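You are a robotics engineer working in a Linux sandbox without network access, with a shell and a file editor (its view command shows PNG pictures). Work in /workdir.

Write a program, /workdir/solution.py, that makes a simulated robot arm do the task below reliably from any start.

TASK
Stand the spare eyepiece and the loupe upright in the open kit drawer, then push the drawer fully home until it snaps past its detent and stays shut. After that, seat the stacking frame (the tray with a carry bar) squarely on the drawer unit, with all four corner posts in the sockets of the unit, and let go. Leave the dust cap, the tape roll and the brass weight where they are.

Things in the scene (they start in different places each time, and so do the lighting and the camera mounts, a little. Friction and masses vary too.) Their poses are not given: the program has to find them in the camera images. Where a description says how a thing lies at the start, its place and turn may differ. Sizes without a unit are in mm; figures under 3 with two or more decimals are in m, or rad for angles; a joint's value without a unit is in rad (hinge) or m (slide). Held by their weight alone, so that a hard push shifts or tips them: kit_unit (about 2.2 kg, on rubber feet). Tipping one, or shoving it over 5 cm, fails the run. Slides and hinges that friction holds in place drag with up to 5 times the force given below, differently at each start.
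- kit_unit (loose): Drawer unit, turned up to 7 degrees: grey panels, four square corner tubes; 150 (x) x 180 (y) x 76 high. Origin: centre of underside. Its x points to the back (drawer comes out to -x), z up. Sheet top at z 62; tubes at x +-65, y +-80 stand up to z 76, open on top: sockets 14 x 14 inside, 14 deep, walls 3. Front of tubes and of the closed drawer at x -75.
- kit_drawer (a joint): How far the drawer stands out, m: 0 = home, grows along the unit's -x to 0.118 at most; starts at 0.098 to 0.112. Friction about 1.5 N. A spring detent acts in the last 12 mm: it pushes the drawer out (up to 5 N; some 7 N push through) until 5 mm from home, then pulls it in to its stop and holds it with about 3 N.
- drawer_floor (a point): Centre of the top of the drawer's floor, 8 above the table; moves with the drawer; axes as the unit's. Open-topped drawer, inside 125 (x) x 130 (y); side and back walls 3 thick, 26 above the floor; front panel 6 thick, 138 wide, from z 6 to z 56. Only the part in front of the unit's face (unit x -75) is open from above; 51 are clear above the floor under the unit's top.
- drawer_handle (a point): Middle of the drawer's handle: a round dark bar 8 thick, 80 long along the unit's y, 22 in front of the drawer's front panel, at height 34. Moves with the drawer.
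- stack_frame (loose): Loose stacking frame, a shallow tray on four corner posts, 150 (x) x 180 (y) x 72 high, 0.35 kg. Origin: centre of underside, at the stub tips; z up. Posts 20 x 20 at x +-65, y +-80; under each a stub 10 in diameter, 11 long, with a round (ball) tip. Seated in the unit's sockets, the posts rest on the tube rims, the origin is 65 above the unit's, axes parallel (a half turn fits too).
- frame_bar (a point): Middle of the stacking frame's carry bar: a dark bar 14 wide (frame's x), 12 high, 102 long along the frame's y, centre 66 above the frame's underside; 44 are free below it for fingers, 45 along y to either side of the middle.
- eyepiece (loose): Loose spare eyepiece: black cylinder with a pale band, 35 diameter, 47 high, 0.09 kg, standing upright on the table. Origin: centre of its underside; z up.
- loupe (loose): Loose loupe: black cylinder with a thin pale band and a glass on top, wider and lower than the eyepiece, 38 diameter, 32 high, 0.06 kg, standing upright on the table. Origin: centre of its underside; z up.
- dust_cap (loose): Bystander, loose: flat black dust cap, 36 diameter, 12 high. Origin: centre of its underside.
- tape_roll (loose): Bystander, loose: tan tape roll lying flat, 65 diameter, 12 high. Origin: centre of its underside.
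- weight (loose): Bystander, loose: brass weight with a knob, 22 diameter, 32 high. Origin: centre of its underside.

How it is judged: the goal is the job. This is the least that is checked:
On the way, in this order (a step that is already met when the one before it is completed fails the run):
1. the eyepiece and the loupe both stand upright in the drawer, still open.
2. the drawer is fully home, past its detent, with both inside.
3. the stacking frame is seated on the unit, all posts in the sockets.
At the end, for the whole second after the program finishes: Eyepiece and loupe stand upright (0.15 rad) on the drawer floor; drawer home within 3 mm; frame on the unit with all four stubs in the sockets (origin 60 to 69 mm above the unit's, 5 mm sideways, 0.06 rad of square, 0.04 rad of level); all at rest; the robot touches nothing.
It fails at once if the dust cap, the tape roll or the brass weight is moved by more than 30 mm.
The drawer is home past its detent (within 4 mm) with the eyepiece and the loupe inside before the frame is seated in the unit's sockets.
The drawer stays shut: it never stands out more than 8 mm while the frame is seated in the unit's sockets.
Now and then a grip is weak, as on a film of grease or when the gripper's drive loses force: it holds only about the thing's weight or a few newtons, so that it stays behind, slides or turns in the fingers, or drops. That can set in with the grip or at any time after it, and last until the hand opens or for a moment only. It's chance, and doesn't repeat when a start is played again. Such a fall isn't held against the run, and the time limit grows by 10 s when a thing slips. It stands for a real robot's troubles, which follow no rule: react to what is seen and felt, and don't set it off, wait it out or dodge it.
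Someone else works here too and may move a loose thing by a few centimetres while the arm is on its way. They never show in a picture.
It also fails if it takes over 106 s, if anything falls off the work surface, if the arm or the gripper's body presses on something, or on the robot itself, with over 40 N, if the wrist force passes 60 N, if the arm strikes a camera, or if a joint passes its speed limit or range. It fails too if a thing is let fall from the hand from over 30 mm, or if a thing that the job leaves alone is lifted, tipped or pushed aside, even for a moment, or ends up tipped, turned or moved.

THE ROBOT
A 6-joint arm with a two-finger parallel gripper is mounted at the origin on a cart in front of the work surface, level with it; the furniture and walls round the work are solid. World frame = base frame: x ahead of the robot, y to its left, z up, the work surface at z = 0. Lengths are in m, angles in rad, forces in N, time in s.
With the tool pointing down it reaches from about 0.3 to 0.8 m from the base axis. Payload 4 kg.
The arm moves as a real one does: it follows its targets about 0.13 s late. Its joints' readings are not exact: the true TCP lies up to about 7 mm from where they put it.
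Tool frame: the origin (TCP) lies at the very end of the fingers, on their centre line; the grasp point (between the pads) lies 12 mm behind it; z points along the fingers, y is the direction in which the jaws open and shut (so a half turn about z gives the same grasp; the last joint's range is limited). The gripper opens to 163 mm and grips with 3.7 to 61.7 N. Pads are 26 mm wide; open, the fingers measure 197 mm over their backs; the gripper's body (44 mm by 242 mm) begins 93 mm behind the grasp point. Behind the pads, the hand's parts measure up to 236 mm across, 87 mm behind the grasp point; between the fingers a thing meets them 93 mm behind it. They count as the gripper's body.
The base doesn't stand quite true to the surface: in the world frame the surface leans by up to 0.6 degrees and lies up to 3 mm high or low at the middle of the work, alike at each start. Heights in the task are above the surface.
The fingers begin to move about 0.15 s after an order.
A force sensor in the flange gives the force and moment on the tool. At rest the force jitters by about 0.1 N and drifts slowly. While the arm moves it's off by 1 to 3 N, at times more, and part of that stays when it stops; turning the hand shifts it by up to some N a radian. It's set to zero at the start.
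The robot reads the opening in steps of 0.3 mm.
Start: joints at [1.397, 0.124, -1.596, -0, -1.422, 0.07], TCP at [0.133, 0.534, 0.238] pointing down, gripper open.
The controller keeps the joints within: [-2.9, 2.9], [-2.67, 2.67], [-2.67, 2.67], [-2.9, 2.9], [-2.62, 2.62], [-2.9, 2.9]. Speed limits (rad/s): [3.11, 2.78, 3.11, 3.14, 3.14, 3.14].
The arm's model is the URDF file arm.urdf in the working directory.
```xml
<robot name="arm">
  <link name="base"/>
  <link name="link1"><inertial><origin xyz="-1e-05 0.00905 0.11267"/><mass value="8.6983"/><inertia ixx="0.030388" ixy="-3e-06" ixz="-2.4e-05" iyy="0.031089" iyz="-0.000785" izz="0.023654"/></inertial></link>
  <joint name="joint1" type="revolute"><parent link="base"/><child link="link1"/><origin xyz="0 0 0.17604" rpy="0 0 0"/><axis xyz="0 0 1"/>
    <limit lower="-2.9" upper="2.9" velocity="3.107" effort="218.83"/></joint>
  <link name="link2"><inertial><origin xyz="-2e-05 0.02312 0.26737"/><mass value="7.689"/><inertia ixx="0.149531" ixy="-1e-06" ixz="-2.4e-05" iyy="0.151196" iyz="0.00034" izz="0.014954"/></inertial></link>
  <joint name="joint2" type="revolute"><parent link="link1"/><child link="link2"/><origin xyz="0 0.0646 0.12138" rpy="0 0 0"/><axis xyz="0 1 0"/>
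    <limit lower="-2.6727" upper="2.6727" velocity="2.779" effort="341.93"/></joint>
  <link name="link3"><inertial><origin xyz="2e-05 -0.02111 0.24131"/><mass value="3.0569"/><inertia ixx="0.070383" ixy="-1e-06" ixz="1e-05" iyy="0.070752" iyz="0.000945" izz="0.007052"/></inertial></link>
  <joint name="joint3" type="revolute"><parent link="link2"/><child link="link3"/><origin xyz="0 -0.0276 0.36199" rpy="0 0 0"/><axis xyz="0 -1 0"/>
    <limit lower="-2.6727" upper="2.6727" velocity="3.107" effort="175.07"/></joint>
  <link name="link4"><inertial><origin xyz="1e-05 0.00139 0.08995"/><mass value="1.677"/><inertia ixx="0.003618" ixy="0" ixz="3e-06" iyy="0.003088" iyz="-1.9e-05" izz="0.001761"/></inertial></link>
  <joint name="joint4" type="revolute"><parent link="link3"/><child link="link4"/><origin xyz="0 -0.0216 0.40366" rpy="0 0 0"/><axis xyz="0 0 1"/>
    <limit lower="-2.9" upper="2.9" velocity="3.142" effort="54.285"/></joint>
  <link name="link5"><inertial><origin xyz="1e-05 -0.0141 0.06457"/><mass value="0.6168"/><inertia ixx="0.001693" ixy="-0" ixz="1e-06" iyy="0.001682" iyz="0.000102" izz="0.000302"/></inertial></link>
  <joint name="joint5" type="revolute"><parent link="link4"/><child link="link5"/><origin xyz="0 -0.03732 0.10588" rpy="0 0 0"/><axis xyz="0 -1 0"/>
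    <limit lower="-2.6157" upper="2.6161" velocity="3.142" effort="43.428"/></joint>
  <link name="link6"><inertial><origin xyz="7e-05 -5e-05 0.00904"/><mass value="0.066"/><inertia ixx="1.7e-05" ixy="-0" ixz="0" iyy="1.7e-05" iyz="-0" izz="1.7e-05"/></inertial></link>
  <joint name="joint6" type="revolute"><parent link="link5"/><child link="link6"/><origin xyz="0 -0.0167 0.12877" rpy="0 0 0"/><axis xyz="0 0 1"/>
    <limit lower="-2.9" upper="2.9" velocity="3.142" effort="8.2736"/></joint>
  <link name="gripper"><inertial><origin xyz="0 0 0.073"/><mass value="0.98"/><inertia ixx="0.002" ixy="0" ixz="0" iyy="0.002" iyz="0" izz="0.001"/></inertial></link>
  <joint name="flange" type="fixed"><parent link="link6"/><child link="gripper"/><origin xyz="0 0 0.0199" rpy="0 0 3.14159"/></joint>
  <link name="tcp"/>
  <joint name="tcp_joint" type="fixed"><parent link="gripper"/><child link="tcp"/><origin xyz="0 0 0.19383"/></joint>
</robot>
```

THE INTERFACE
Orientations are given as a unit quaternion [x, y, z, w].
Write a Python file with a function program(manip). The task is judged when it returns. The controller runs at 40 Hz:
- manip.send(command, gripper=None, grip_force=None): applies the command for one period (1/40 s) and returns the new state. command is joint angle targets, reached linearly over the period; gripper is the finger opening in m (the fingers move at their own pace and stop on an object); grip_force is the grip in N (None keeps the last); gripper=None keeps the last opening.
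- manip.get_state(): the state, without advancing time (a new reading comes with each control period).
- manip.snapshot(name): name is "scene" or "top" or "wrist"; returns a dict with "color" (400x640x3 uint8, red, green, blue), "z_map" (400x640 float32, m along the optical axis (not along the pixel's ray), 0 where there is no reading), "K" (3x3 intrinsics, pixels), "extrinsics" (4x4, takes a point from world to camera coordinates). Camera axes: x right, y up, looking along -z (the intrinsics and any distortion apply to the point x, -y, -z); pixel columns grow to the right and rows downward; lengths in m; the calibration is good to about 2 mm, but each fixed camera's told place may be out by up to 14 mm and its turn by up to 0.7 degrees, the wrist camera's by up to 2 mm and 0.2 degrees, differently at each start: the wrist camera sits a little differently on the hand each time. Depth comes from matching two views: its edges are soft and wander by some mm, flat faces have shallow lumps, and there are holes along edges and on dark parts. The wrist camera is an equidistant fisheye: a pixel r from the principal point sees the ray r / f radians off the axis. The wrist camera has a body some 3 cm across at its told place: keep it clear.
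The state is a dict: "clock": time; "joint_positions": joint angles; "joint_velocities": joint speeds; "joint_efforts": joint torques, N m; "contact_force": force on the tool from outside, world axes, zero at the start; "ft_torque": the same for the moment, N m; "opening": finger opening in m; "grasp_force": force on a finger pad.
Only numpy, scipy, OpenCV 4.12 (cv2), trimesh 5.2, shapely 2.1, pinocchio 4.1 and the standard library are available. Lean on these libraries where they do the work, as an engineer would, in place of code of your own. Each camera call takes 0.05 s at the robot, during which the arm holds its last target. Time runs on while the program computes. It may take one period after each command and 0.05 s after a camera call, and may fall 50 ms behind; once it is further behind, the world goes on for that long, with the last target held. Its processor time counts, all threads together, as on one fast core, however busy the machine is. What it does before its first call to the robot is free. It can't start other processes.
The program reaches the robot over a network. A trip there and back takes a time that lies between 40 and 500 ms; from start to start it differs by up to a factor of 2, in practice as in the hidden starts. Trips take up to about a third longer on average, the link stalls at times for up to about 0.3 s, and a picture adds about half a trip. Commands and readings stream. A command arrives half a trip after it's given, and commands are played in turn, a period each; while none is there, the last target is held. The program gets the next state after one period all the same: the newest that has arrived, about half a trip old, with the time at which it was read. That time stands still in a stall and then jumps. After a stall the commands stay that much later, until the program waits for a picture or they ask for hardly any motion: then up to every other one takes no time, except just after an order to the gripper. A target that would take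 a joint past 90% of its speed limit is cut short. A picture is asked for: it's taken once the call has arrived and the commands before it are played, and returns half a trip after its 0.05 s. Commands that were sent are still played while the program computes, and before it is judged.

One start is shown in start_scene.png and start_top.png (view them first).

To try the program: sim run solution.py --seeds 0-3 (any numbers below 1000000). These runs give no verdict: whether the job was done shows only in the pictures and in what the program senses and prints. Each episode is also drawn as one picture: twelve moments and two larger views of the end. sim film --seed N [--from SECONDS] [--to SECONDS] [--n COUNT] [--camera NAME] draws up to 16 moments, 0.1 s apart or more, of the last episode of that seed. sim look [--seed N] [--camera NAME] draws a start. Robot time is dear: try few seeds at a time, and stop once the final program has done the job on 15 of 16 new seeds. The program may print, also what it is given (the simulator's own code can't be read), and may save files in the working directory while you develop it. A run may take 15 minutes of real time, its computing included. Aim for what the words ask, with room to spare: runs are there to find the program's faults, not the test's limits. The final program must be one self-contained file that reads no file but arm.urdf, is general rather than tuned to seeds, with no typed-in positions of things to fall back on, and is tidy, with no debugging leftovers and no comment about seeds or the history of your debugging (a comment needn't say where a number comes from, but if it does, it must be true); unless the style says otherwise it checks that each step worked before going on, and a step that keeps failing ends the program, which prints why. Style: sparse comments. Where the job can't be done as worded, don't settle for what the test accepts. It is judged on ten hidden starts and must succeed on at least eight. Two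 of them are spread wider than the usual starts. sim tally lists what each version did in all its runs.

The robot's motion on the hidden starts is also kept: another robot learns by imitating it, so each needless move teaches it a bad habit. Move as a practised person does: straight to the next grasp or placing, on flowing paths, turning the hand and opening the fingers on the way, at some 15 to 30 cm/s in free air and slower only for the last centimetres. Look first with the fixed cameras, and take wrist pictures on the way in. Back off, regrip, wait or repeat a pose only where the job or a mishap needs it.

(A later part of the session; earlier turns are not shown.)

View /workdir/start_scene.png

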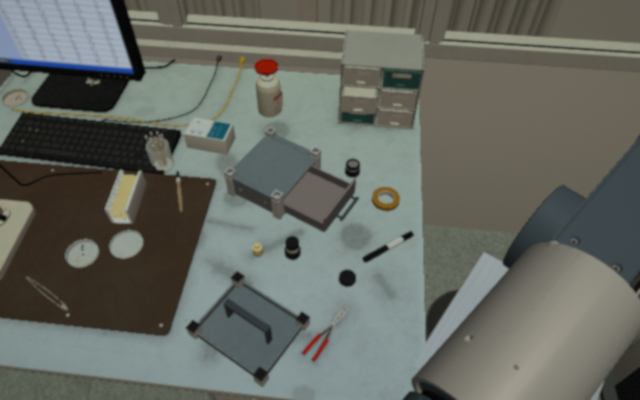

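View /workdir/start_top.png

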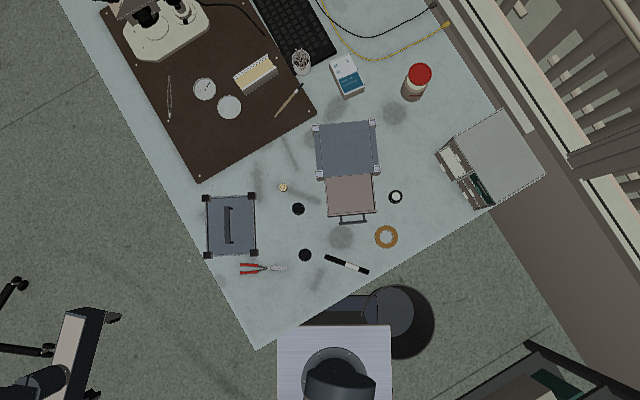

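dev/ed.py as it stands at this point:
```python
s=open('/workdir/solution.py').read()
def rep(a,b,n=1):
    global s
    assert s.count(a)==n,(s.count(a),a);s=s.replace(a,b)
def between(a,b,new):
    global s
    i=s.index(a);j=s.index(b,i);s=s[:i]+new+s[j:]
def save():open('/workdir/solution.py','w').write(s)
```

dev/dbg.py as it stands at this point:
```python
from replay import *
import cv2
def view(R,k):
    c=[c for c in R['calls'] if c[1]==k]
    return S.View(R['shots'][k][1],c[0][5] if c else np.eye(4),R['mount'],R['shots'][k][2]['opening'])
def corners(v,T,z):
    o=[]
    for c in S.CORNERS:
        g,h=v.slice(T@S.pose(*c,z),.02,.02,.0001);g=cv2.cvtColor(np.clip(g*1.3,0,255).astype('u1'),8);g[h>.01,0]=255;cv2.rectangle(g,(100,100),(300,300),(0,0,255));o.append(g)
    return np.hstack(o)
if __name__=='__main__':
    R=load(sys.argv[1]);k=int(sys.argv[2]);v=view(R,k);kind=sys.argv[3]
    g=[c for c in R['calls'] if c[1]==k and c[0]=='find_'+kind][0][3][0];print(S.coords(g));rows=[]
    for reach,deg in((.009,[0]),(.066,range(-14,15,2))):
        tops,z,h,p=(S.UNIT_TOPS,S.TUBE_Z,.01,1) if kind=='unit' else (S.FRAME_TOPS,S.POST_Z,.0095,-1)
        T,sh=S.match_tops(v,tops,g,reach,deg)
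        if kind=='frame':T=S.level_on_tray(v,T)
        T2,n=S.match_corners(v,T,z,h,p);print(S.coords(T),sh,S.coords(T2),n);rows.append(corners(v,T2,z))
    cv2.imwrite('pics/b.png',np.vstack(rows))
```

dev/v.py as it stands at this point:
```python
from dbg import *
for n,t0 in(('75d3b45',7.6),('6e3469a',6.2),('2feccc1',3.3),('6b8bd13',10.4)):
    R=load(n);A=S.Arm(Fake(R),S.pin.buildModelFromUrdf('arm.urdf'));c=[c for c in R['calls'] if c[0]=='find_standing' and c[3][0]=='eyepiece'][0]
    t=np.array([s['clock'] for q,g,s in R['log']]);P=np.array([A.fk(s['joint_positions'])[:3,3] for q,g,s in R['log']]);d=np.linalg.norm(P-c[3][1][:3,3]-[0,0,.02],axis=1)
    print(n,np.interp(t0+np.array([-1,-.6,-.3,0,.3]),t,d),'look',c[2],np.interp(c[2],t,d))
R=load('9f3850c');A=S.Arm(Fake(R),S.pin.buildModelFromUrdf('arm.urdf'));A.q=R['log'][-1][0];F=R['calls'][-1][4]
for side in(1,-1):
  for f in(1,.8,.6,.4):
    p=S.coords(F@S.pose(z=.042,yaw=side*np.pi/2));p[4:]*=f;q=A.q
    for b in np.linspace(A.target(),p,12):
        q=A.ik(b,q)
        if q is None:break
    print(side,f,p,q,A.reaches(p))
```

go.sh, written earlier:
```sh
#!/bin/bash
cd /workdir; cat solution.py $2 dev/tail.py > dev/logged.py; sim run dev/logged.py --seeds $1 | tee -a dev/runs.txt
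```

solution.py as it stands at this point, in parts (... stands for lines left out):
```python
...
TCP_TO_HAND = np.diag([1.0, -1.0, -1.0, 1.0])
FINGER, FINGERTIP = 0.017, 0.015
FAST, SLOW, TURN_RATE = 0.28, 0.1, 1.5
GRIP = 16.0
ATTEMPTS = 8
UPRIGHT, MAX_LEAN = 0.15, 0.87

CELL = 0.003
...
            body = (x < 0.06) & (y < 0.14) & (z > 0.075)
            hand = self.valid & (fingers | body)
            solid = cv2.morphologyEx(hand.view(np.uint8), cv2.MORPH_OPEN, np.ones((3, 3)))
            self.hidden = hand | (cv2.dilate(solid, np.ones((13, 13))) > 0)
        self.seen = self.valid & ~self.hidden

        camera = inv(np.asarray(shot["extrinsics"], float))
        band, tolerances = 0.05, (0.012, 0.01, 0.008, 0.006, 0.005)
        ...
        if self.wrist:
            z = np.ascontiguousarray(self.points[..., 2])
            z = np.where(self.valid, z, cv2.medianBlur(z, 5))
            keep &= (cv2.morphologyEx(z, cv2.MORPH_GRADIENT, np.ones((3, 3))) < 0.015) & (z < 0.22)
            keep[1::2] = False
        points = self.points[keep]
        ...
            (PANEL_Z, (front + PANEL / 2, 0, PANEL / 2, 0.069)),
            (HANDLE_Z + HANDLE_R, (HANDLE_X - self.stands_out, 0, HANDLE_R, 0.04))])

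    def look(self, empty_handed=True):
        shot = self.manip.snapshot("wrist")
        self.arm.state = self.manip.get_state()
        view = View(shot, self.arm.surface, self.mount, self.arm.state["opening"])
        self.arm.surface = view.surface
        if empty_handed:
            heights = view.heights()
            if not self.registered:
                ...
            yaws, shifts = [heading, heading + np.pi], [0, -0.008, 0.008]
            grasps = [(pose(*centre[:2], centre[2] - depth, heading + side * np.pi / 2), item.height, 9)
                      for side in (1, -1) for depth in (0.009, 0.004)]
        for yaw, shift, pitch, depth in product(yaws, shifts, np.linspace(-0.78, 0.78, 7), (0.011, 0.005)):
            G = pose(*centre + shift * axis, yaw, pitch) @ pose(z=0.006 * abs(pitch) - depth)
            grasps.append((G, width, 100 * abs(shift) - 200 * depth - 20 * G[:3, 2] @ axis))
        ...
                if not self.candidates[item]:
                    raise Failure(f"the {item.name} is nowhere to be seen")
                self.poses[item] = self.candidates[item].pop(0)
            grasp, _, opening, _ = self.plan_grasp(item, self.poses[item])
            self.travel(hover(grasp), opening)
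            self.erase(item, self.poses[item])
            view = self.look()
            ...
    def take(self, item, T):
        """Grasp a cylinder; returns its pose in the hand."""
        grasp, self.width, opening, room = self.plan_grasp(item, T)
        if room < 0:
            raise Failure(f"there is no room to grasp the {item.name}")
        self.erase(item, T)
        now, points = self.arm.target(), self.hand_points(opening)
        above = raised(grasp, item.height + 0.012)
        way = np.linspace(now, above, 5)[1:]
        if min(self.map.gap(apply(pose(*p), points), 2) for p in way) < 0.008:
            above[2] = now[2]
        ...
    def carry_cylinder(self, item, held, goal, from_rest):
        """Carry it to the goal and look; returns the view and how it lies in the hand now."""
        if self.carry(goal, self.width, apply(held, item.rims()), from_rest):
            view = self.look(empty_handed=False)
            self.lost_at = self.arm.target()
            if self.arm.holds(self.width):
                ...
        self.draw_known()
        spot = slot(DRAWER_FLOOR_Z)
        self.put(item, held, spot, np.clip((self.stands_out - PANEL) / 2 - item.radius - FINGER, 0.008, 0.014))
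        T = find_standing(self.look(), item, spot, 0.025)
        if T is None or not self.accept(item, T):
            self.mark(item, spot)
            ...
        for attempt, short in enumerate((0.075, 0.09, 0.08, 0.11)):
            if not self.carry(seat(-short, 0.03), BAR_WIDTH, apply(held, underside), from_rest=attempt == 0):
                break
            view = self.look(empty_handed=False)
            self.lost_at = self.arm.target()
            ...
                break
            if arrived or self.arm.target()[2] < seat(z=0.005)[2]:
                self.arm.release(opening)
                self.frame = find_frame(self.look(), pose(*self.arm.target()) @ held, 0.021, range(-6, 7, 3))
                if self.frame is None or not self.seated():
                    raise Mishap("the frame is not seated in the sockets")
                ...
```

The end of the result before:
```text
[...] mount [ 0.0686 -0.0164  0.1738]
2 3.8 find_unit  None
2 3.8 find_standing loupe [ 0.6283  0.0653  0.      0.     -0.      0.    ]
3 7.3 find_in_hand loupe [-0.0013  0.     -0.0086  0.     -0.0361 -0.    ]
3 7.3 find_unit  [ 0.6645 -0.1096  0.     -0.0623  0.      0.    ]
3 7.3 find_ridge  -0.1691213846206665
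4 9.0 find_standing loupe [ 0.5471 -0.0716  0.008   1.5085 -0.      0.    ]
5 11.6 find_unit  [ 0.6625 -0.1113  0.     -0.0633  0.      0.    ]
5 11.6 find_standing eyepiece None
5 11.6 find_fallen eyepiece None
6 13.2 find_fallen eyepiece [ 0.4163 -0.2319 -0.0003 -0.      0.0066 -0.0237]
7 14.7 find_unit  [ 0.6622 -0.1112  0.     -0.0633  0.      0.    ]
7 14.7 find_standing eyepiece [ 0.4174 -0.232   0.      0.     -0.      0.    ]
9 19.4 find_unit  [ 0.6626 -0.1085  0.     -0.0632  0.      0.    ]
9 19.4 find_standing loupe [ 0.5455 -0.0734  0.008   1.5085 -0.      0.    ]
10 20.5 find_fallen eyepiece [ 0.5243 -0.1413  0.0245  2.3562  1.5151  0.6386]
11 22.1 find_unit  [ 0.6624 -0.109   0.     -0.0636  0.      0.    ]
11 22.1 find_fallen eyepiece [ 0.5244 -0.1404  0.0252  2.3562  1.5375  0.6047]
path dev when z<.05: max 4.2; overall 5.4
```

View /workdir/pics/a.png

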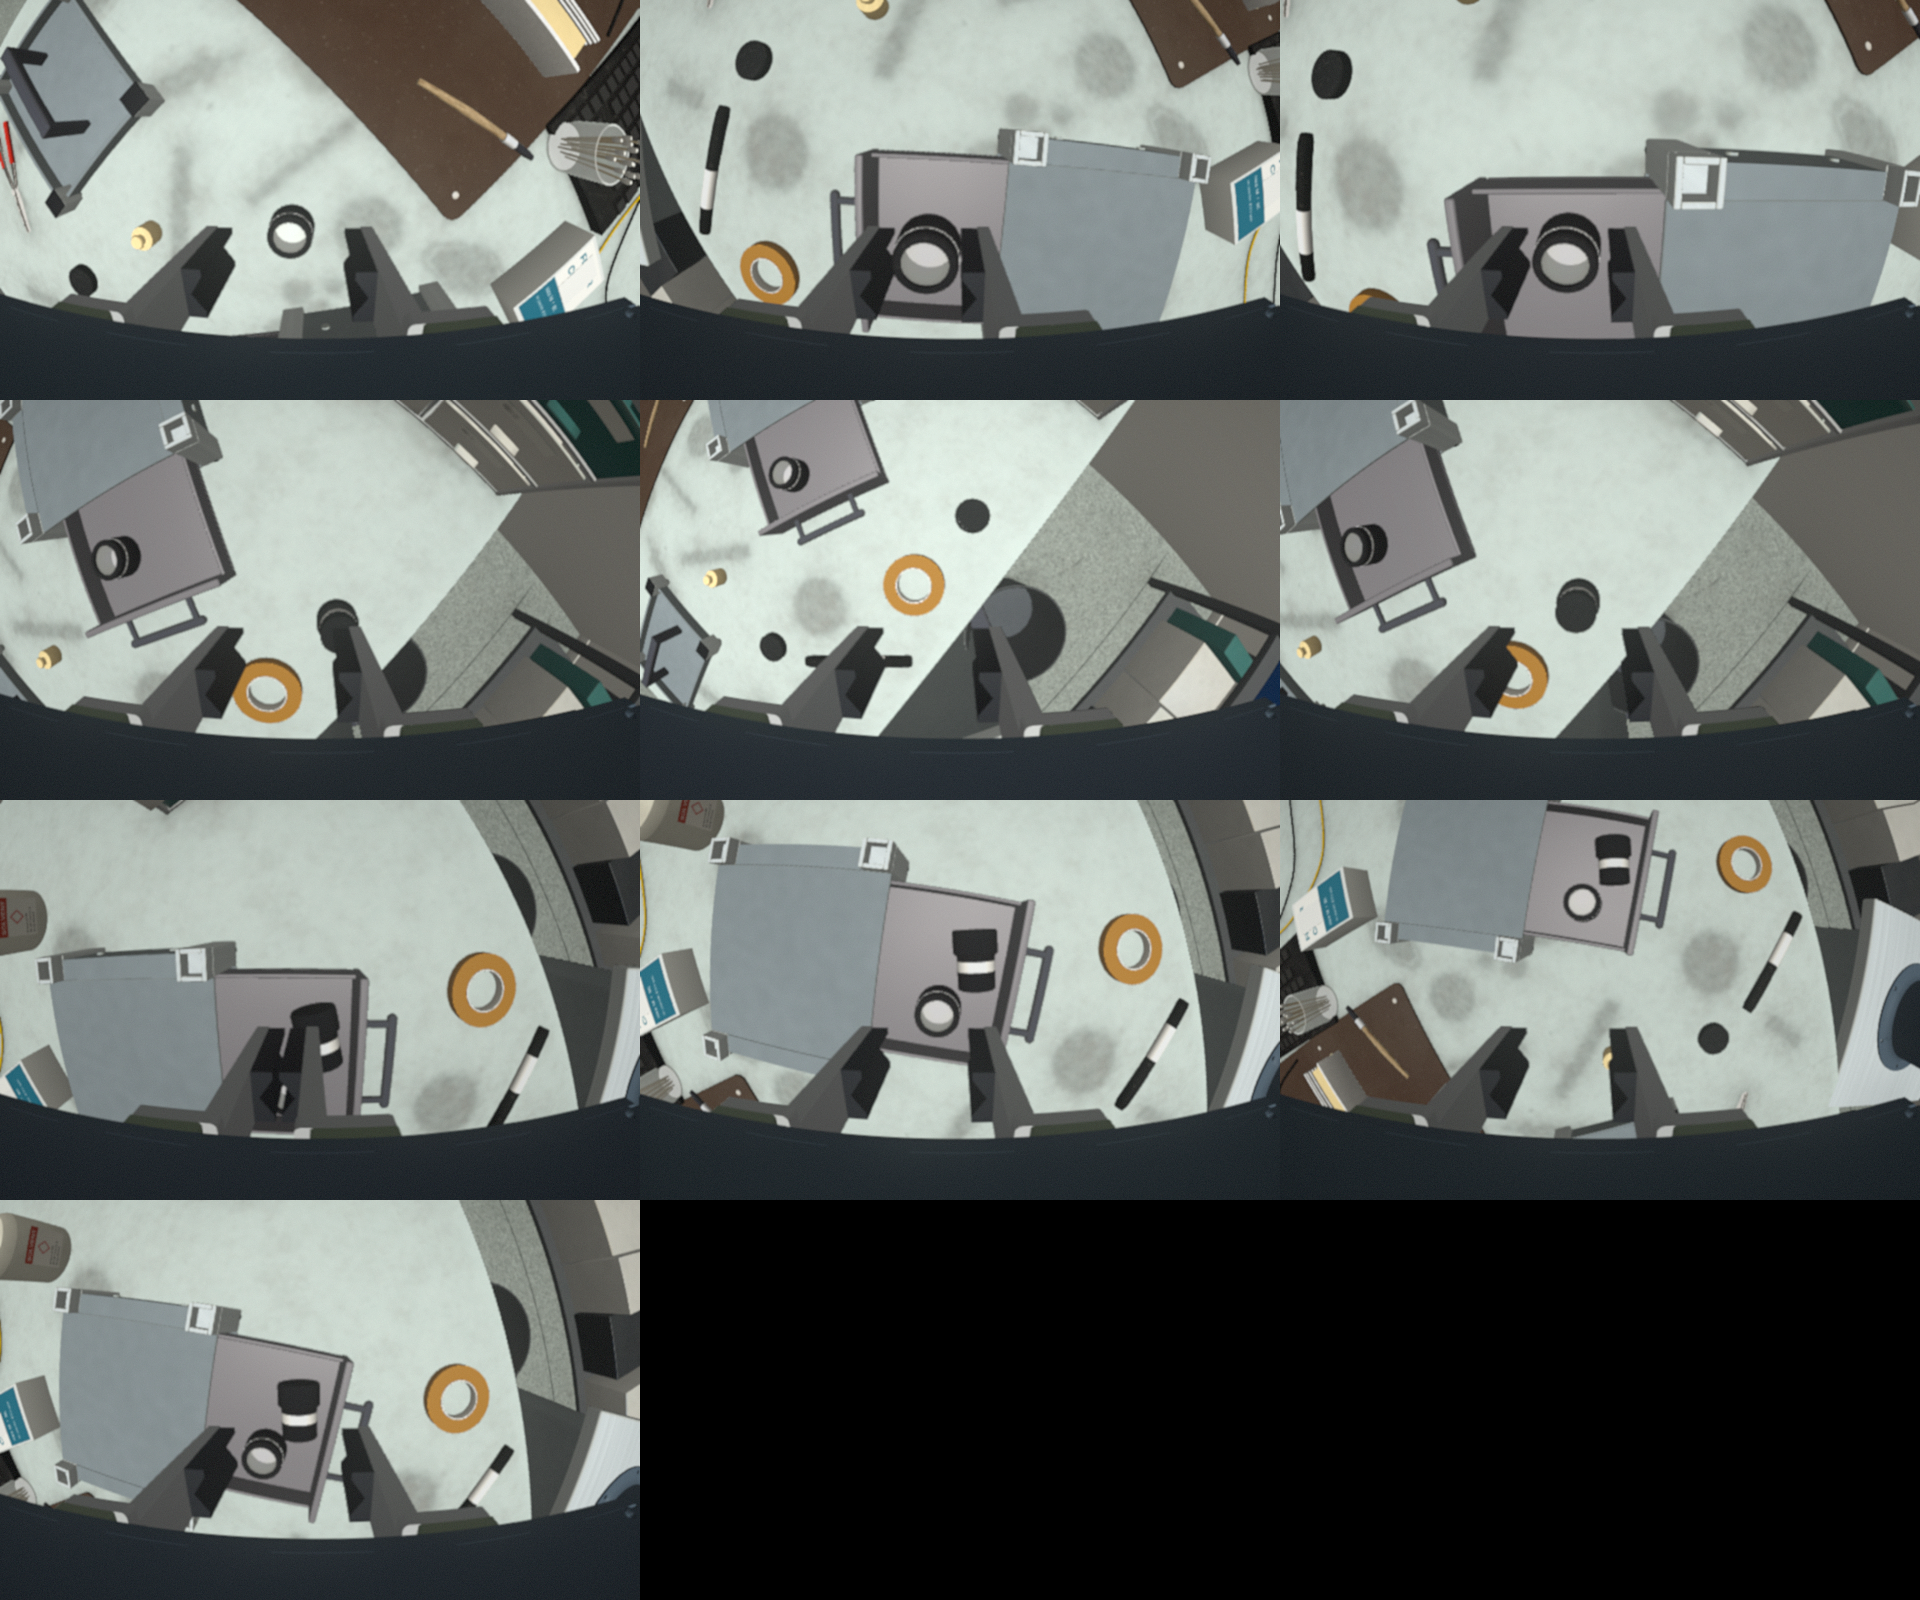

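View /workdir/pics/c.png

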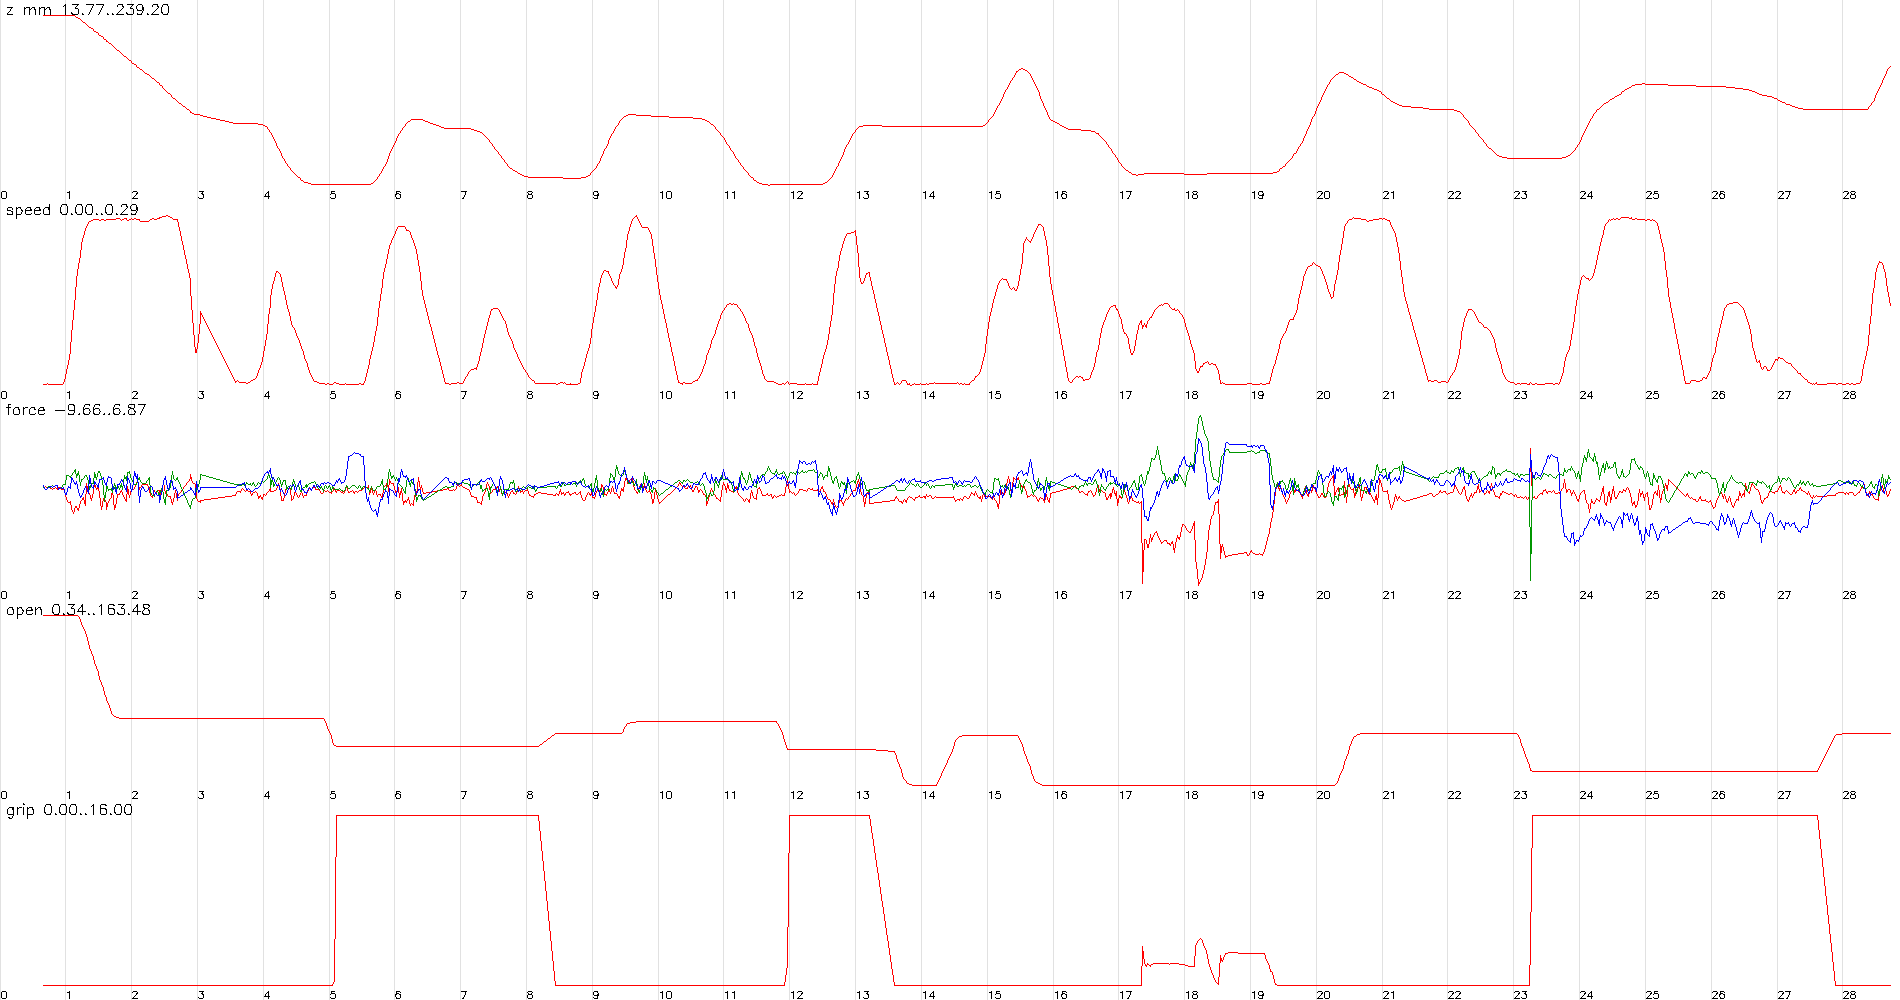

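```bash
cd /workdir; cat > dev/e.py <<'E'
from ed import *
rep("""            self.hidden = hand | (cv2.dilate(solid, np.ones((13, 13))) > 0)
""","""            self.hidden = hand | (cv2.dilate(solid, np.ones((13, 13))) > 0)
            self.by_hand = (x < 0.03) & (y < 0.1) & (z > -0.015)
""")
rep("< 0.015) & (z < 0.22)","< 0.015) & (z < 0.22) & ~self.by_hand")
rep("def look(self, empty_handed=True):","def look(self, update_map=True):")
rep("        if empty_handed:","        if update_map:")
rep("empty_handed=False","update_map=False",2)
rep("find_standing(self.look(), item, spot","find_standing(self.look(update_map=False), item, spot")
rep("""                self.frame = find_frame(self.look(), pose(*self.arm.target()) @ held, 0.021""","""                view = self.look(update_map=False)
                self.frame = find_frame(view, view.hand @ held, 0.021""")
rep("""            grasp, _, opening, _ = self.plan_grasp(item, self.poses[item])
            self.travel(hover(grasp), opening)""","""            grasp = self.plan_grasp(item, self.poses[item])[0]
            self.travel(hover(grasp), VIEWING_OPENING)""")
rep("GRIP = 16.0\n","GRIP = 16.0\nVIEWING_OPENING = 0.1\n")
rep("""        for yaw, shift, pitch, depth in product""","""            # Close to a wall, one finger may come down on the cylinder's flank and roll it aside.
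            grasps += [(pose(*centre + shift * axis, yaw) @ pose(y=aside, z=-0.007), width, 1200 * abs(aside))
                       for yaw, shift, aside in product(yaws, shifts, (0.005, -0.005, 0.011, -0.011))]
        for yaw, shift, pitch, depth in product""")
rep("""        if room < 0:
            raise Failure(f"there is no room to grasp the {item.name}")
""","""        if room < 0:
            if not (self.stowed and self.in_drawer(T)):
                raise Failure(f"there is no room to grasp the {item.name}")
            other, _ = self.stowed.popitem()
            self.set_aside(other, self.take(other, self.locate(other)), from_rest=True)
""")
save()
E
python3 dev/e.py; cat > dev/v.py <<'E'
from dbg import *
import time
R=load('7da50d2');F=Fake(R);J=S.Job(F,S.pin.buildModelFromUrdf('arm.urdf'));J.look()
F.k=11;J.arm.q=R['log'][-1][0];J.unit=R['calls'][-2][4];J.stands_out=.097;T=R['calls'][-1][4];J.erase(S.EYEPIECE,T);J.look();t=time.process_time();print(J.plan_grasp(S.EYEPIECE,T),time.process_time()-t,T[:3,3])
E
OMP_NUM_THREADS=1 python3 dev/v.py; (cat dev/drop.py; echo '_DROPS={2:0.05}' ) > dev/h4.py; dev/go.sh 13 dev/h4.py; cat solution.py | sed -n '/^class Job/,$p'
```

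```text
(array([ 0.521 , -0.1216,  0.0214, -1.3903, -0.78  ,  0.    ]), 0.035, 0.061, -0.003) 0.06333699500000001 [ 0.5244 -0.1404  0.0252]
seed 13: stopped at 19.72 s: the force at the wrist passed 60 N (19.72 s, 0.39 s of it while the program computed)
  peaks (forces smoothed over 0.04 s; joint_speed as a share of its limit): {'wrist_N': 60.16, 'joint_speed': 0.57}; upsets: ['eyepiece was moved 32 mm at 6.6 s']
  printed:
    injected drop at 14.5083 [ 0.459 -0.199  0.085]
    LOG de5ba4a
seed 13 drawn, picture: /workdir/pics/film_41_13.png
1 run
class Job:
    def __init__(self, manip, model):
        self.manip, self.arm = manip, Arm(manip, model)
        top = View(manip.snapshot("top"))
        self.mount = self.calibrate_mount()
        self.map = Obstacles(top, self.arm.outline())
        self.registered = False
        centre = pose(0.55, 0)
        self.unit, unit_share = match_tops(top, UNIT_TOPS, centre, 0.36, range(-16, 17, 4), 0.005)
        self.frame, frame_share = match_tops(top, FRAME_TOPS, centre, 0.42, range(-90, 90, 9), 0.005)
        if min(unit_share, frame_share) < 0.3:
            raise Failure("the top camera does not show both the unit and the frame")
        self.stands_out = 0.105
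        self.width = self.lost_at = None
        self.back_off = np.zeros(6)
        self.draw_known()

        self.candidates, self.poses, self.stowed = {}, {}, {}
        for item in (EYEPIECE, LOUPE):
            found = [pose(*xy) for xy in spot_from_above(top, item)]
            found = [T for T in found if all(np.any(np.abs((inv(box) @ T)[:2, 3]) > (0.08, 0.095))
                                             for box in (self.unit, self.frame))]
            if not found:
                raise Failure(f"the top camera does not show the {item.name}")
            self.poses[item], *self.candidates[item] = found

    def calibrate_mount(self):
        """The wrist camera's pose in the hand frame, centred between the pads that it sees."""
        shot = self.manip.snapshot("wrist")
        mount = inv(self.arm.fk(self.arm.q)) @ inv(np.asarray(shot["extrinsics"], float))
        rays = pixel_rays(shot["K"], shot["z_map"].shape, True)
        x, y, z = apply(mount, (rays * shot["z_map"][..., None]).reshape(-1, 3)).T
        face = (np.abs(x) < 0.006) & (z > 0.015) & (z < 0.05) & (np.abs(np.abs(y) - self.arm.opening / 2) < 0.005)
        sides = [y[face & (y * side > 0)] for side in (1, -1)]
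        if min(map(len, sides)) < 50:
            return mount
        return pose(y=-np.mean([np.median(side) for side in sides])) @ mount

    def draw_known(self):
        """Draw the frame, the unit and the drawer on the map: their thin parts hardly show in depth."""
        if self.frame is not None:
            self.map.draw(self.frame, [(z, rect) for z, _, rects in FRAME_TOPS for rect in rects])
        front = UNIT_FACE - self.stands_out
        self.map.draw(self.unit, [(z, rect) for z, _, rects in UNIT_TOPS for rect in rects] + [
            (WALL_Z, (front / 2, 0.0665, front / 2, 0.0015)), (WALL_Z, (front / 2, -0.0665, front / 2, 0.0015)),
            (PANEL_Z, (front + PANEL / 2, 0, PANEL / 2, 0.069)),
            (HANDLE_Z + HANDLE_R, (HANDLE_X - self.stands_out, 0, HANDLE_R, 0.04))])

    def look(self, update_map=True):
        shot = self.manip.snapshot("wrist")
        self.arm.state = self.manip.get_state()
        view = View(shot, self.arm.surface, self.mount, self.arm.state["opening"])
        self.arm.surface = view.surface
        if update_map:
            heights = view.heights()
            if not self.registered:
                shift = pose(*self.map.register(heights))
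                self.unit, self.frame = shift @ self.unit, shift @ self.frame
                self.poses = {item: shift @ T for item, T in self.poses.items()}
                self.registered = True
            self.map.update(heights)
        return view

    def see_unit(self, view):
        unit = find_unit(view, self.unit)
        if unit is not None:
            self.unit = unit
        return unit is not None

    def search(self, find):
        """Look for a lost thing from higher up, over where it was lost and then to either side."""
        near, yaw = self.lost_at[:2], self.arm.target()[3]
        for back in (0.09, -0.08, 0.24):
            p = coords(pose(*near, 0.17, yaw) @ pose(x=-back))
            if self.arm.reaches(p):
                self.travel(p)
                found = find(self.look(), near)
                if found is not None:
                    return found
        return None

    def retry(self, step):
        for _ in range(ATTEMPTS):
            try:
                return step()
            except Mishap as mishap:
                reason = mishap
                print(f"{self.arm.state['clock']:.1f} s: {mishap}")
        raise Failure(f"giving up after {ATTEMPTS} attempts: {reason}")

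    # -- getting about

    @cache
    def hand_points(self, opening=None):
        """Points on the hand and wrist; without an opening, the fingers are left out."""
        camera = self.mount[:3, 3]
        parts = [box_points((-0.022, -0.121, 0.099), (0.022, 0.121, 0.15), (4, 21, 2)),
                 box_points(camera - 0.02, camera + 0.02, (4, 4, 2)),
                 box_points((-0.05, -0.05, 0.18), (0.05, 0.05, 0.27), (5, 5, 3)),
                 box_points((-0.1, -0.1, 0.29), (0.1, 0.1, 0.4), (7, 7, 2))]
        if opening is not None:
            finger = box_points((-0.013, opening / 2, 0), (0.013, opening / 2 + FINGER, 0.09), (6, 4, 7))
            parts += [finger, finger * [1, -1, 1]]
        return np.vstack(parts)

    def route(self, goal, opening=None, load=None):
        """Legs of a taut arch over the obstacles that ends at the goal, or as little above it as is safe."""
        start, self.back_off = self.arm.target() + self.back_off, np.zeros(6)
        parts = [self.hand_points(round(self.arm.state["opening"], 3))]
        if load is not None:
            parts.append(load)
        if opening is not None:
            parts.append(self.hand_points(opening))
        points, margin = np.vstack(parts), (12 if load is None else 7)
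        s = np.linspace(0, 1, 25)
        line = start + s[:, None] * (goal - start)
        line[:, 2] += [max(0, 0.02 - self.map.gap(apply(pose(*p), points), margin)) for p in line]
        hull = ConvexHull(np.vstack([np.c_[s, line[:, 2]], [[0, -1], [1, -1]]]))
        arch = line[sorted(k for k in hull.vertices if k < len(s))]
        grip = () if opening is None else (opening,)
        lift = [(start, SLOW), (raised(start, min(0.02, arch[0, 2] - start[2])), SLOW), (arch[0], 0.2)]
        return lift + [(p, FAST, *grip) for p in arch[1:]]

    def travel(self, goal, opening=None):
        self.arm.follow(self.route(goal, opening))

    def carry(self, goal, width, load, from_rest):
        """False if the load is lost on the way; the place where that was felt is then in lost_at.
        If the grip goes weak as the load leaves its rest, it is put back and gripped again."""
        arm, start = self.arm, self.arm.target()

        def trouble():
            return not arm.holds(width) or (from_rest and arm.grip_weak() and arm.target()[2] < start[2] + 0.015)

        for _ in range(ATTEMPTS):
            if arm.follow(self.route(goal, load=load), trouble):
                return True
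            self.lost_at = arm.measured()
            if not arm.holds(width):
                arm.brake()
                break
            print(f"{arm.state['clock']:.1f} s: the grip is weak, gripping again")
            arm.follow([(start, SLOW)], blend=0.3)
            arm.release(width + 0.012)
            arm.hold(0.5, lambda: arm.state["opening"] > width + 0.004)
            if not arm.close(width):
                arm.release(width + 0.016)
                break
        return False

    def best_turn(self, hand_pose, turns):
        """Of equivalent turns, the one at which hand_pose(turn) is in reach, has room and takes least turning."""
        now, points = self.arm.target(), self.hand_points()
        costs = {turn: abs(coords(hand_pose(turn))[3] - now[3]) - 300 * self.map.room(apply(hand_pose(turn), points))
                 for turn in turns if self.arm.reaches(coords(hand_pose(turn)))}
        if not costs:
            raise Failure("a place is out of the arm's reach")
        return min(costs, key=costs.get)

    def crosswise(self, x, y, z):
        """Hand pose at a point in the unit's frame, with the jaws along the drawer's travel."""
        turn = self.best_turn(lambda turn: self.unit @ pose(x, y, z, turn), (np.pi / 2, -np.pi / 2))
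        return self.unit @ pose(x, y, z, turn)

    # -- eyepiece and loupe

    def erase(self, item, T):
        """Take the cylinder, with the soft edge of its depth image, off the map."""
        self.map.stamp(apply(T, item.rims(0.008 if tilt(T) < UPRIGHT else 0.005)), 0)
        self.draw_known()

    def mark(self, item, T):
        rims = apply(T, item.rims())
        self.map.stamp(rims, rims[:, 2].max())

    def grasps(self, item, T):
        """Hand poses on the cylinder as (pose, width there, cost). One that has fallen over is best
        taken with the hand leaning towards its top, ready to stand it up."""
        yaws = [self.arm.target()[3], *(coords(self.unit)[3] + np.radians(np.arange(0, 360, 10)))]
        centre, axis, width = (T @ pose(z=item.height / 2))[:3, 3], T[:3, 2], 2 * item.radius
        if tilt(T) < UPRIGHT:
            return [(pose(*T[:2, 3], T[2, 3] + z, yaw), width, cost) for yaw in yaws for z, cost in ((0.007, 0), (0.016, 6))]
        heading, grasps = np.arctan2(axis[1], axis[0]), []
        if axis[2] < -0.95:
            yaws, shifts = yaws[::2], [0]
        else:
            yaws, shifts = [heading, heading + np.pi], [0, -0.008, 0.008]
            grasps = [(pose(*centre[:2], centre[2] - depth, heading + side * np.pi / 2), item.height, 9)
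                      for side in (1, -1) for depth in (0.009, 0.004)]
            # Close to a wall, one finger may come down on the cylinder's flank and roll it aside.
            grasps += [(pose(*centre + shift * axis, yaw) @ pose(y=aside, z=-0.007), width, 1200 * abs(aside))
                       for yaw, shift, aside in product(yaws, shifts, (0.005, -0.005, 0.011, -0.011))]
        for yaw, shift, pitch, depth in product(yaws, shifts, np.linspace(-0.78, 0.78, 7), (0.011, 0.005)):
            G = pose(*centre + shift * axis, yaw, pitch) @ pose(z=0.006 * abs(pitch) - depth)
            grasps.append((G, width, 100 * abs(shift) - 200 * depth - 20 * G[:3, 2] @ axis))
        return grasps

    def plan_grasp(self, item, T):
        """The grasp with room to spare and little turning: hand pose, width, opening and room."""
        now, onward = self.arm.target()[3], coords(self.unit)[3] + np.pi / 2
        self.erase(item, T)
        plans = []
        for G, width, cost in self.grasps(item, T):
            p = coords(G)
            cost += abs(p[3] - now) + 0.7 * min(abs(p[3] - onward), abs(p[3] - onward + np.pi))
            for spare, penalty in ((0.026, 0), (0.016, 0.7), (0.009, 4)):
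                room = self.map.room(apply(G, self.hand_points(width + spare)))
                cramped = (max(0.012 - room, 0) / 0.004) ** 2 + 100 * (room < 0)
                plans.append((cost + penalty + cramped, p, width, width + spare, room))
        self.mark(item, T)
        for _, p, *rest in sorted(plans, key=lambda plan: plan[0]):
            if self.arm.reaches(p) and self.arm.reaches(hover(p)):
                return p, *rest
        raise Failure(f"the {item.name} is out of reach")

    def find_anyhow(self, view, item, near, reach):
        others = [T[:2, 3] for other, T in self.poses.items() if other is not item and T is not None]
        T = find_fallen(view, item, near, reach, others)
        if T is None or abs(T[2, 2]) < 0.95:
            return T
        x, y, z = (T @ pose(z=item.height / 2))[:3, 3]
        T = pose(x, y, max(z - item.height / 2, 0))
        return T if top_is_up(view, item, T) else T @ pose(z=item.height, pitch=np.pi)

    def locate(self, item):
        """Come over the cylinder and return its pose."""
        for _ in range(ATTEMPTS):
            if self.poses[item] is None:
                self.poses[item] = self.search(lambda view, near: self.find_anyhow(view, item, near, 0.3))
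            if self.poses[item] is None:
                if not self.candidates[item]:
                    raise Failure(f"the {item.name} is nowhere to be seen")
                self.poses[item] = self.candidates[item].pop(0)
            grasp = self.plan_grasp(item, self.poses[item])[0]
            self.travel(hover(grasp), VIEWING_OPENING)
            self.erase(item, self.poses[item])
            view = self.look()
            self.see_unit(view)
            guess = self.poses[item]
            T = find_standing(view, item, guess, 0.07) if tilt(guess) < UPRIGHT else None
            if T is None:
                T = self.find_anyhow(view, item, guess[:2, 3], 0.1)
            self.poses[item], self.lost_at = T, grasp
            if T is not None and (tilt(T) < UPRIGHT or distance(T, guess) < 0.005):
                self.candidates[item] = []
                return T
        raise Failure(f"the {item.name} does not come to rest in sight")

    def take(self, item, T):
        """Grasp a cylinder; returns its pose in the hand."""
        grasp, self.width, opening, room = self.plan_grasp(item, T)
        if room < 0:
            if not (self.stowed and self.in_drawer(T)):
                raise Failure(f"there is no room to grasp the {item.name}")
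            other, _ = self.stowed.popitem()
            self.set_aside(other, self.take(other, self.locate(other)), from_rest=True)
        self.erase(item, T)
        now, points = self.arm.target(), self.hand_points(opening)
        above = raised(grasp, item.height + 0.012)
        way = np.linspace(now, above, 5)[1:]
        if min(self.map.gap(apply(pose(*p), points), 2) for p in way) < 0.008:
            above[2] = now[2]
        legs = [(above, 0.2, opening), (raised(grasp, 0.025), 0.14), (grasp, SLOW)]
        if not self.arm.probe(legs, 12):
            self.mark(item, T)
            raise Mishap(f"the fingers touched something on the way down to the {item.name}")
        if not self.arm.close(self.width):
            self.mark(item, T)
            self.arm.release(opening)
            raise Mishap(f"no firm grip on the {item.name}")
        held = inv(pose(*grasp)) @ T
        if abs(held[1, 2]) > 0.5:
            return held
        return pose(held[0, 3], 0, held[2, 3], pitch=np.arctan2(held[0, 2], held[2, 2]))

    def carry_cylinder(self, item, held, goal, from_rest):
        """Carry it to the goal and look; returns the view and how it lies in the hand now."""
        if self.carry(goal, self.width, apply(held, item.rims()), from_rest):
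            view = self.look(update_map=False)
            self.lost_at = self.arm.target()
            if self.arm.holds(self.width):
                seen = find_in_hand(view, item, held) if abs(held[1, 2]) < 0.5 else None
                return view, held if seen is None else seen
        if distance(pose(*self.lost_at), self.poses[item]) > 0.04:
            self.poses[item] = None
        self.stowed = {other: T for other, T in self.stowed.items() if distance(pose(*self.lost_at), self.unit @ T) > 0.13}
        raise Mishap(f"the {item.name} slipped out of the fingers")

    def put(self, item, held, T, spare):
        """Lower the held cylinder to the pose T and open the fingers."""
        arm, down = self.arm, coords(T @ inv(held))
        self.poses[item] = T
        above = raised(down, 0.055)
        if np.abs(above - arm.target())[:2].max() > 0.008 or tilt(pose(*down)) > 0.1:
            above[2] = arm.target()[2]
        if not arm.probe([(above, 0.14), (raised(down, 0.012), 0.12), (down, 0.05)], 9, guard=arm.grip_weak):
            arm.hold(0.3)
            if arm.holds(self.width):
                arm.probe([(down, 0.05)], 6, guard=lambda: not arm.holds(self.width))
            if arm.holds(self.width) and arm.target()[2] > down[2] + 0.024:
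                self.set_aside(item, held)
        arm.release(self.width + spare)

    def set_aside(self, item, held, from_rest=False):
        """Put the held cylinder on a clear part of the bench, standing if the hand can lean that far, else lying."""
        def resting(xy, yaw):
            lean = np.arctan2(held[0, 2], held[2, 2])
            if abs(held[1, 2]) > 0.5:
                turn = pose(yaw=np.copysign(np.pi / 2, held[1, 2]), pitch=np.pi / 2)
            else:
                turn = pose(pitch=0 if abs(lean) < MAX_LEAN else np.copysign(np.pi / 2, lean))
            return pose(*xy, item.radius if tilt(turn) > 1 else item.height / 2, yaw) @ turn @ pose(z=-item.height / 2)

        now, points = self.arm.target(), self.hand_points(self.width + 0.02)
        for xy, turn in product(self.map.free_places(now[:2])[:40], (0, 0.5, -0.5, 1, -1, 1.6, -1.6, 2.3, -2.3, np.pi)):
            G = resting(xy, now[3] + turn) @ inv(held)
            if self.map.room(apply(pose(z=0.004) @ G, points)) > 0.008 and self.arm.reaches(coords(G)):
                _, held = self.carry_cylinder(item, held, raised(coords(G), 0.03), from_rest)
                self.put(item, held, resting(xy, now[3] + turn), 0.02)
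                self.mark(item, self.poses[item])
                raise Mishap(f"the {item.name} had to be set down and taken afresh")
        raise Failure(f"there is no clear place to set the {item.name} down")

    def in_drawer(self, T):
        x, y, _ = (inv(self.unit) @ T)[:3, 3]
        return UNIT_FACE - self.stands_out < x < 0 and abs(y) < 0.065

    def accept(self, item, T):
        """Count the cylinder as stowed if it stands on the drawer's floor and leaves room for the other."""
        x, y, z = (inv(self.unit) @ T)[:3, 3]
        if self.in_drawer(T) and tilt(T) < UPRIGHT and abs(z - DRAWER_FLOOR_Z) < 0.004 and (self.stowed or abs(y) > 0.017):
            self.stowed[item] = pose(x, y, DRAWER_FLOOR_Z)
            self.poses[item] = T
            self.mark(item, T)
        return item in self.stowed

    def next_item(self):
        """First what is out of place in the drawer, then what was dropped, then from left to right."""
        def rank(item):
            T = self.poses[item]
            return (1, 0) if T is None else (0 if self.in_drawer(T) else 2, -T[1, 3])

        return min((item for item in self.poses if item not in self.stowed), key=rank)

    def stow(self, item):
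        T = self.locate(item)
        if self.accept(item, T):
            return
        held = self.take(item, T)
        if tilt(held) > 0.3:
            self.set_aside(item, held, from_rest=True)
        side = np.copysign(1, -next(iter(self.stowed.values()))[1, 3] if self.stowed else (inv(self.unit) @ T)[1, 3])

        def slot(z):
            return self.crosswise(UNIT_FACE - (self.stands_out - PANEL) / 2, side * SLOT_Y, z)

        view, held = self.carry_cylinder(item, held, coords(slot(PANEL_Z + 0.02)), from_rest=True)
        panel = find_ridge(view, self.unit, PANEL_Z, 0.069) if self.see_unit(view) else None
        if panel is None or tilt(held) > 0.3:
            self.set_aside(item, held)
        self.stands_out = UNIT_FACE + PANEL / 2 - panel
        self.draw_known()
        spot = slot(DRAWER_FLOOR_Z)
        self.put(item, held, spot, np.clip((self.stands_out - PANEL) / 2 - item.radius - FINGER, 0.008, 0.014))
        T = find_standing(self.look(update_map=False), item, spot, 0.025)
        if T is None or not self.accept(item, T):
            self.mark(item, spot)
            raise Mishap(f"the {item.name} is not standing in its place in the drawer")

    # -- drawer

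    def pusher(self, stands_out, z):
        """Hand pose at which the back of a closed finger touches the handle."""
        return coords(self.crosswise(HANDLE_X - HANDLE_R - FINGERTIP - stands_out, 0, z))

    def see_drawer(self):
        view = self.look()
        handle = find_handle(view, self.unit) if self.see_unit(view) else None
        if handle is None:
            raise Mishap("the drawer is not in sight")
        self.stands_out = HANDLE_X - handle
        return view

    def shut_drawer(self):
        self.travel(self.pusher(self.stands_out + 0.014, 0.06), 0.0)
        view = self.see_drawer()
        if self.stands_out > 0.085:
            self.stowed = {item: T for item, T in self.stowed.items()
                           if find_standing(view, item, self.unit @ T, 0.025) is not None}
            if len(self.stowed) < 2:
                raise Mishap("something no longer stands in the drawer")

        z, out = HANDLE_Z - 0.012, self.stands_out
        home, back = self.pusher(0, z), -np.append(self.unit[:3, 0], np.zeros(3))
        before = home + (out + 0.014) * back
        if not self.arm.reaches(before):
            raise Failure("the drawer's handle is out of reach")
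        above = np.array([*before[:2], max(self.arm.target()[2] - 0.015, 0.055), *before[3:]])
        legs = [(above, 0.15), (before, 0.13), (home + (out - 0.003) * back, 0.06),
                (home + min(0.015, out - 0.003) * back, 0.13), (home, 0.035)]
        for _ in range(3):
            self.arm.probe(legs, 28, back[:3])
            self.back_off = raised(0.008 * back, 0.008)
            self.arm.hold(0.2)
            self.see_drawer()
            if self.stands_out < 0.0015:
                return
            legs = [(self.arm.target() - (self.stands_out + 0.001) * back, 0.03)]
        raise Mishap(f"the drawer still stands out {1000 * self.stands_out:.0f} mm")

    def fill_and_shut(self):
        while len(self.stowed) < 2:
            self.stow(self.next_item())
        self.shut_drawer()

    # -- stacking frame

    def bar_grasp(self):
        """Hand pose on the carry bar, leaning with the frame as far as the arm allows."""
        def grasp(turn, share):
            p = coords(self.frame @ pose(z=BAR_Z - 0.006, yaw=turn))
            return pose(*p[:4], *share * p[4:]) @ pose(z=-BAR_DEPTH)

        for share in (1, 0.8, 0.6, 0.4, 0):
            turns = [turn for turn in (np.pi / 2, -np.pi / 2) if self.arm.reaches(coords(grasp(turn, share)))
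                     and self.map.room(apply(grasp(turn, share), self.hand_points())) > 0]
            if turns:
                return grasp(self.best_turn(lambda turn: grasp(turn, share), turns), share)
        raise Failure("the frame's bar is out of reach")

    def locate_frame(self, opening):
        """Come over the frame and find it."""
        for _ in range(3):
            if self.frame is None:
                self.frame = self.search(find_fallen_frame)
            if self.frame is None:
                break
            self.draw_known()
            self.lost_at = coords(self.bar_grasp() @ pose(z=0.065))
            self.travel(self.lost_at, opening)
            self.frame = find_frame(self.look(), self.frame, 0.066, range(-30, 31, 3))
            if self.frame is not None:
                return
        raise Failure("the frame is nowhere to be seen the right way up")

    def seated(self):
        x, y, z, yaw, *_ = coords(inv(self.unit) @ self.frame)
        return np.hypot(x, y) < 0.0045 and abs(z - SEATED_Z) < 0.0025 and abs(np.sin(yaw)) < 0.05 and tilt(self.frame) < 0.025

    def take_frame(self, opening):
        """Grasp the bar; returns the frame's pose in the hand, squared by the pads."""
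        grasp = self.bar_grasp()
        if not self.arm.probe([(coords(grasp @ pose(z=0.045)), 0.15), (coords(grasp), SLOW)], 12):
            raise Mishap("the fingers touched something on the way down to the frame's bar")
        if not self.arm.close(BAR_WIDTH):
            self.arm.release(opening)
            raise Mishap("no firm grip on the frame's bar")
        side = np.sign((inv(grasp) @ self.frame)[1, 0])
        return pose(z=BAR_DEPTH + 0.006 - BAR_Z, yaw=side * np.pi / 2)

    def stack_frame(self):
        opening = BAR_WIDTH + 0.036
        self.locate_frame(opening)
        if self.seated():
            return
        held = self.take_frame(opening)
        underside = box_points((-0.075, -0.09, 0), (0.075, 0.09, 0), (11, 13, 1))
        origin, self.frame = self.frame, None
        if tilt(origin) < UPRIGHT:
            self.map.stamp(apply(origin, 1.08 * underside), 0.015)
            self.draw_known()
        turn = self.best_turn(lambda turn: self.unit @ pose(z=SEATED_Z, yaw=turn) @ inv(held), (0, np.pi))

        def seat(x=0.0, z=0.0):
            return coords(self.unit @ pose(x, 0, SEATED_Z + z, turn) @ inv(held))

        # Held short of the unit, the frame leaves the far sockets in sight.
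        for attempt, short in enumerate((0.075, 0.09, 0.08, 0.11)):
            if not self.carry(seat(-short, 0.03), BAR_WIDTH, apply(held, underside), from_rest=attempt == 0):
                break
            view = self.look(update_map=False)
            self.lost_at = self.arm.target()
            if not self.arm.holds(BAR_WIDTH):
                break
            frame = find_frame(view, level_on_tray(view, view.hand @ held), 0.03, [0])
            if frame is None or not self.see_unit(view):
                continue
            held = inv(view.hand) @ frame
            legs = [(seat(-short, 0.03), SLOW), (seat(z=0.028), 0.14), (seat(z=0.015), 0.05), (seat(), 0.03)]
            arrived = self.arm.probe(legs, 12, guard=lambda: not self.arm.holds(BAR_WIDTH))
            self.lost_at = self.arm.target()
            if not self.arm.holds(BAR_WIDTH):
                break
            if arrived or self.arm.target()[2] < seat(z=0.005)[2]:
                self.arm.release(opening)
                view = self.look(update_map=False)
                self.frame = find_frame(view, view.hand @ held, 0.021, range(-6, 7, 3))
                if self.frame is None or not self.seated():
                    raise Mishap("the frame is not seated in the sockets")
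                return
            print(f"{self.arm.state['clock']:.1f} s: the frame's stubs missed the sockets")
        else:
            raise Failure("the frame cannot be brought over the sockets")
        if distance(pose(*self.lost_at), origin) < 0.04:
            self.frame = origin
        raise Mishap("the frame slipped out of the fingers")

    def run(self):
        self.retry(self.fill_and_shut)
        self.retry(self.stack_frame)
        self.arm.follow([(raised(self.arm.target(), 0.07), 0.18)])


def program(manip):
    model = pin.buildModelFromUrdf("arm.urdf")
    try:
        Job(manip, model).run()
        print("Done: eyepiece and loupe stowed, drawer shut, frame seated.")
    except Failure as failure:
        print(f"Stopped: {failure}")
```

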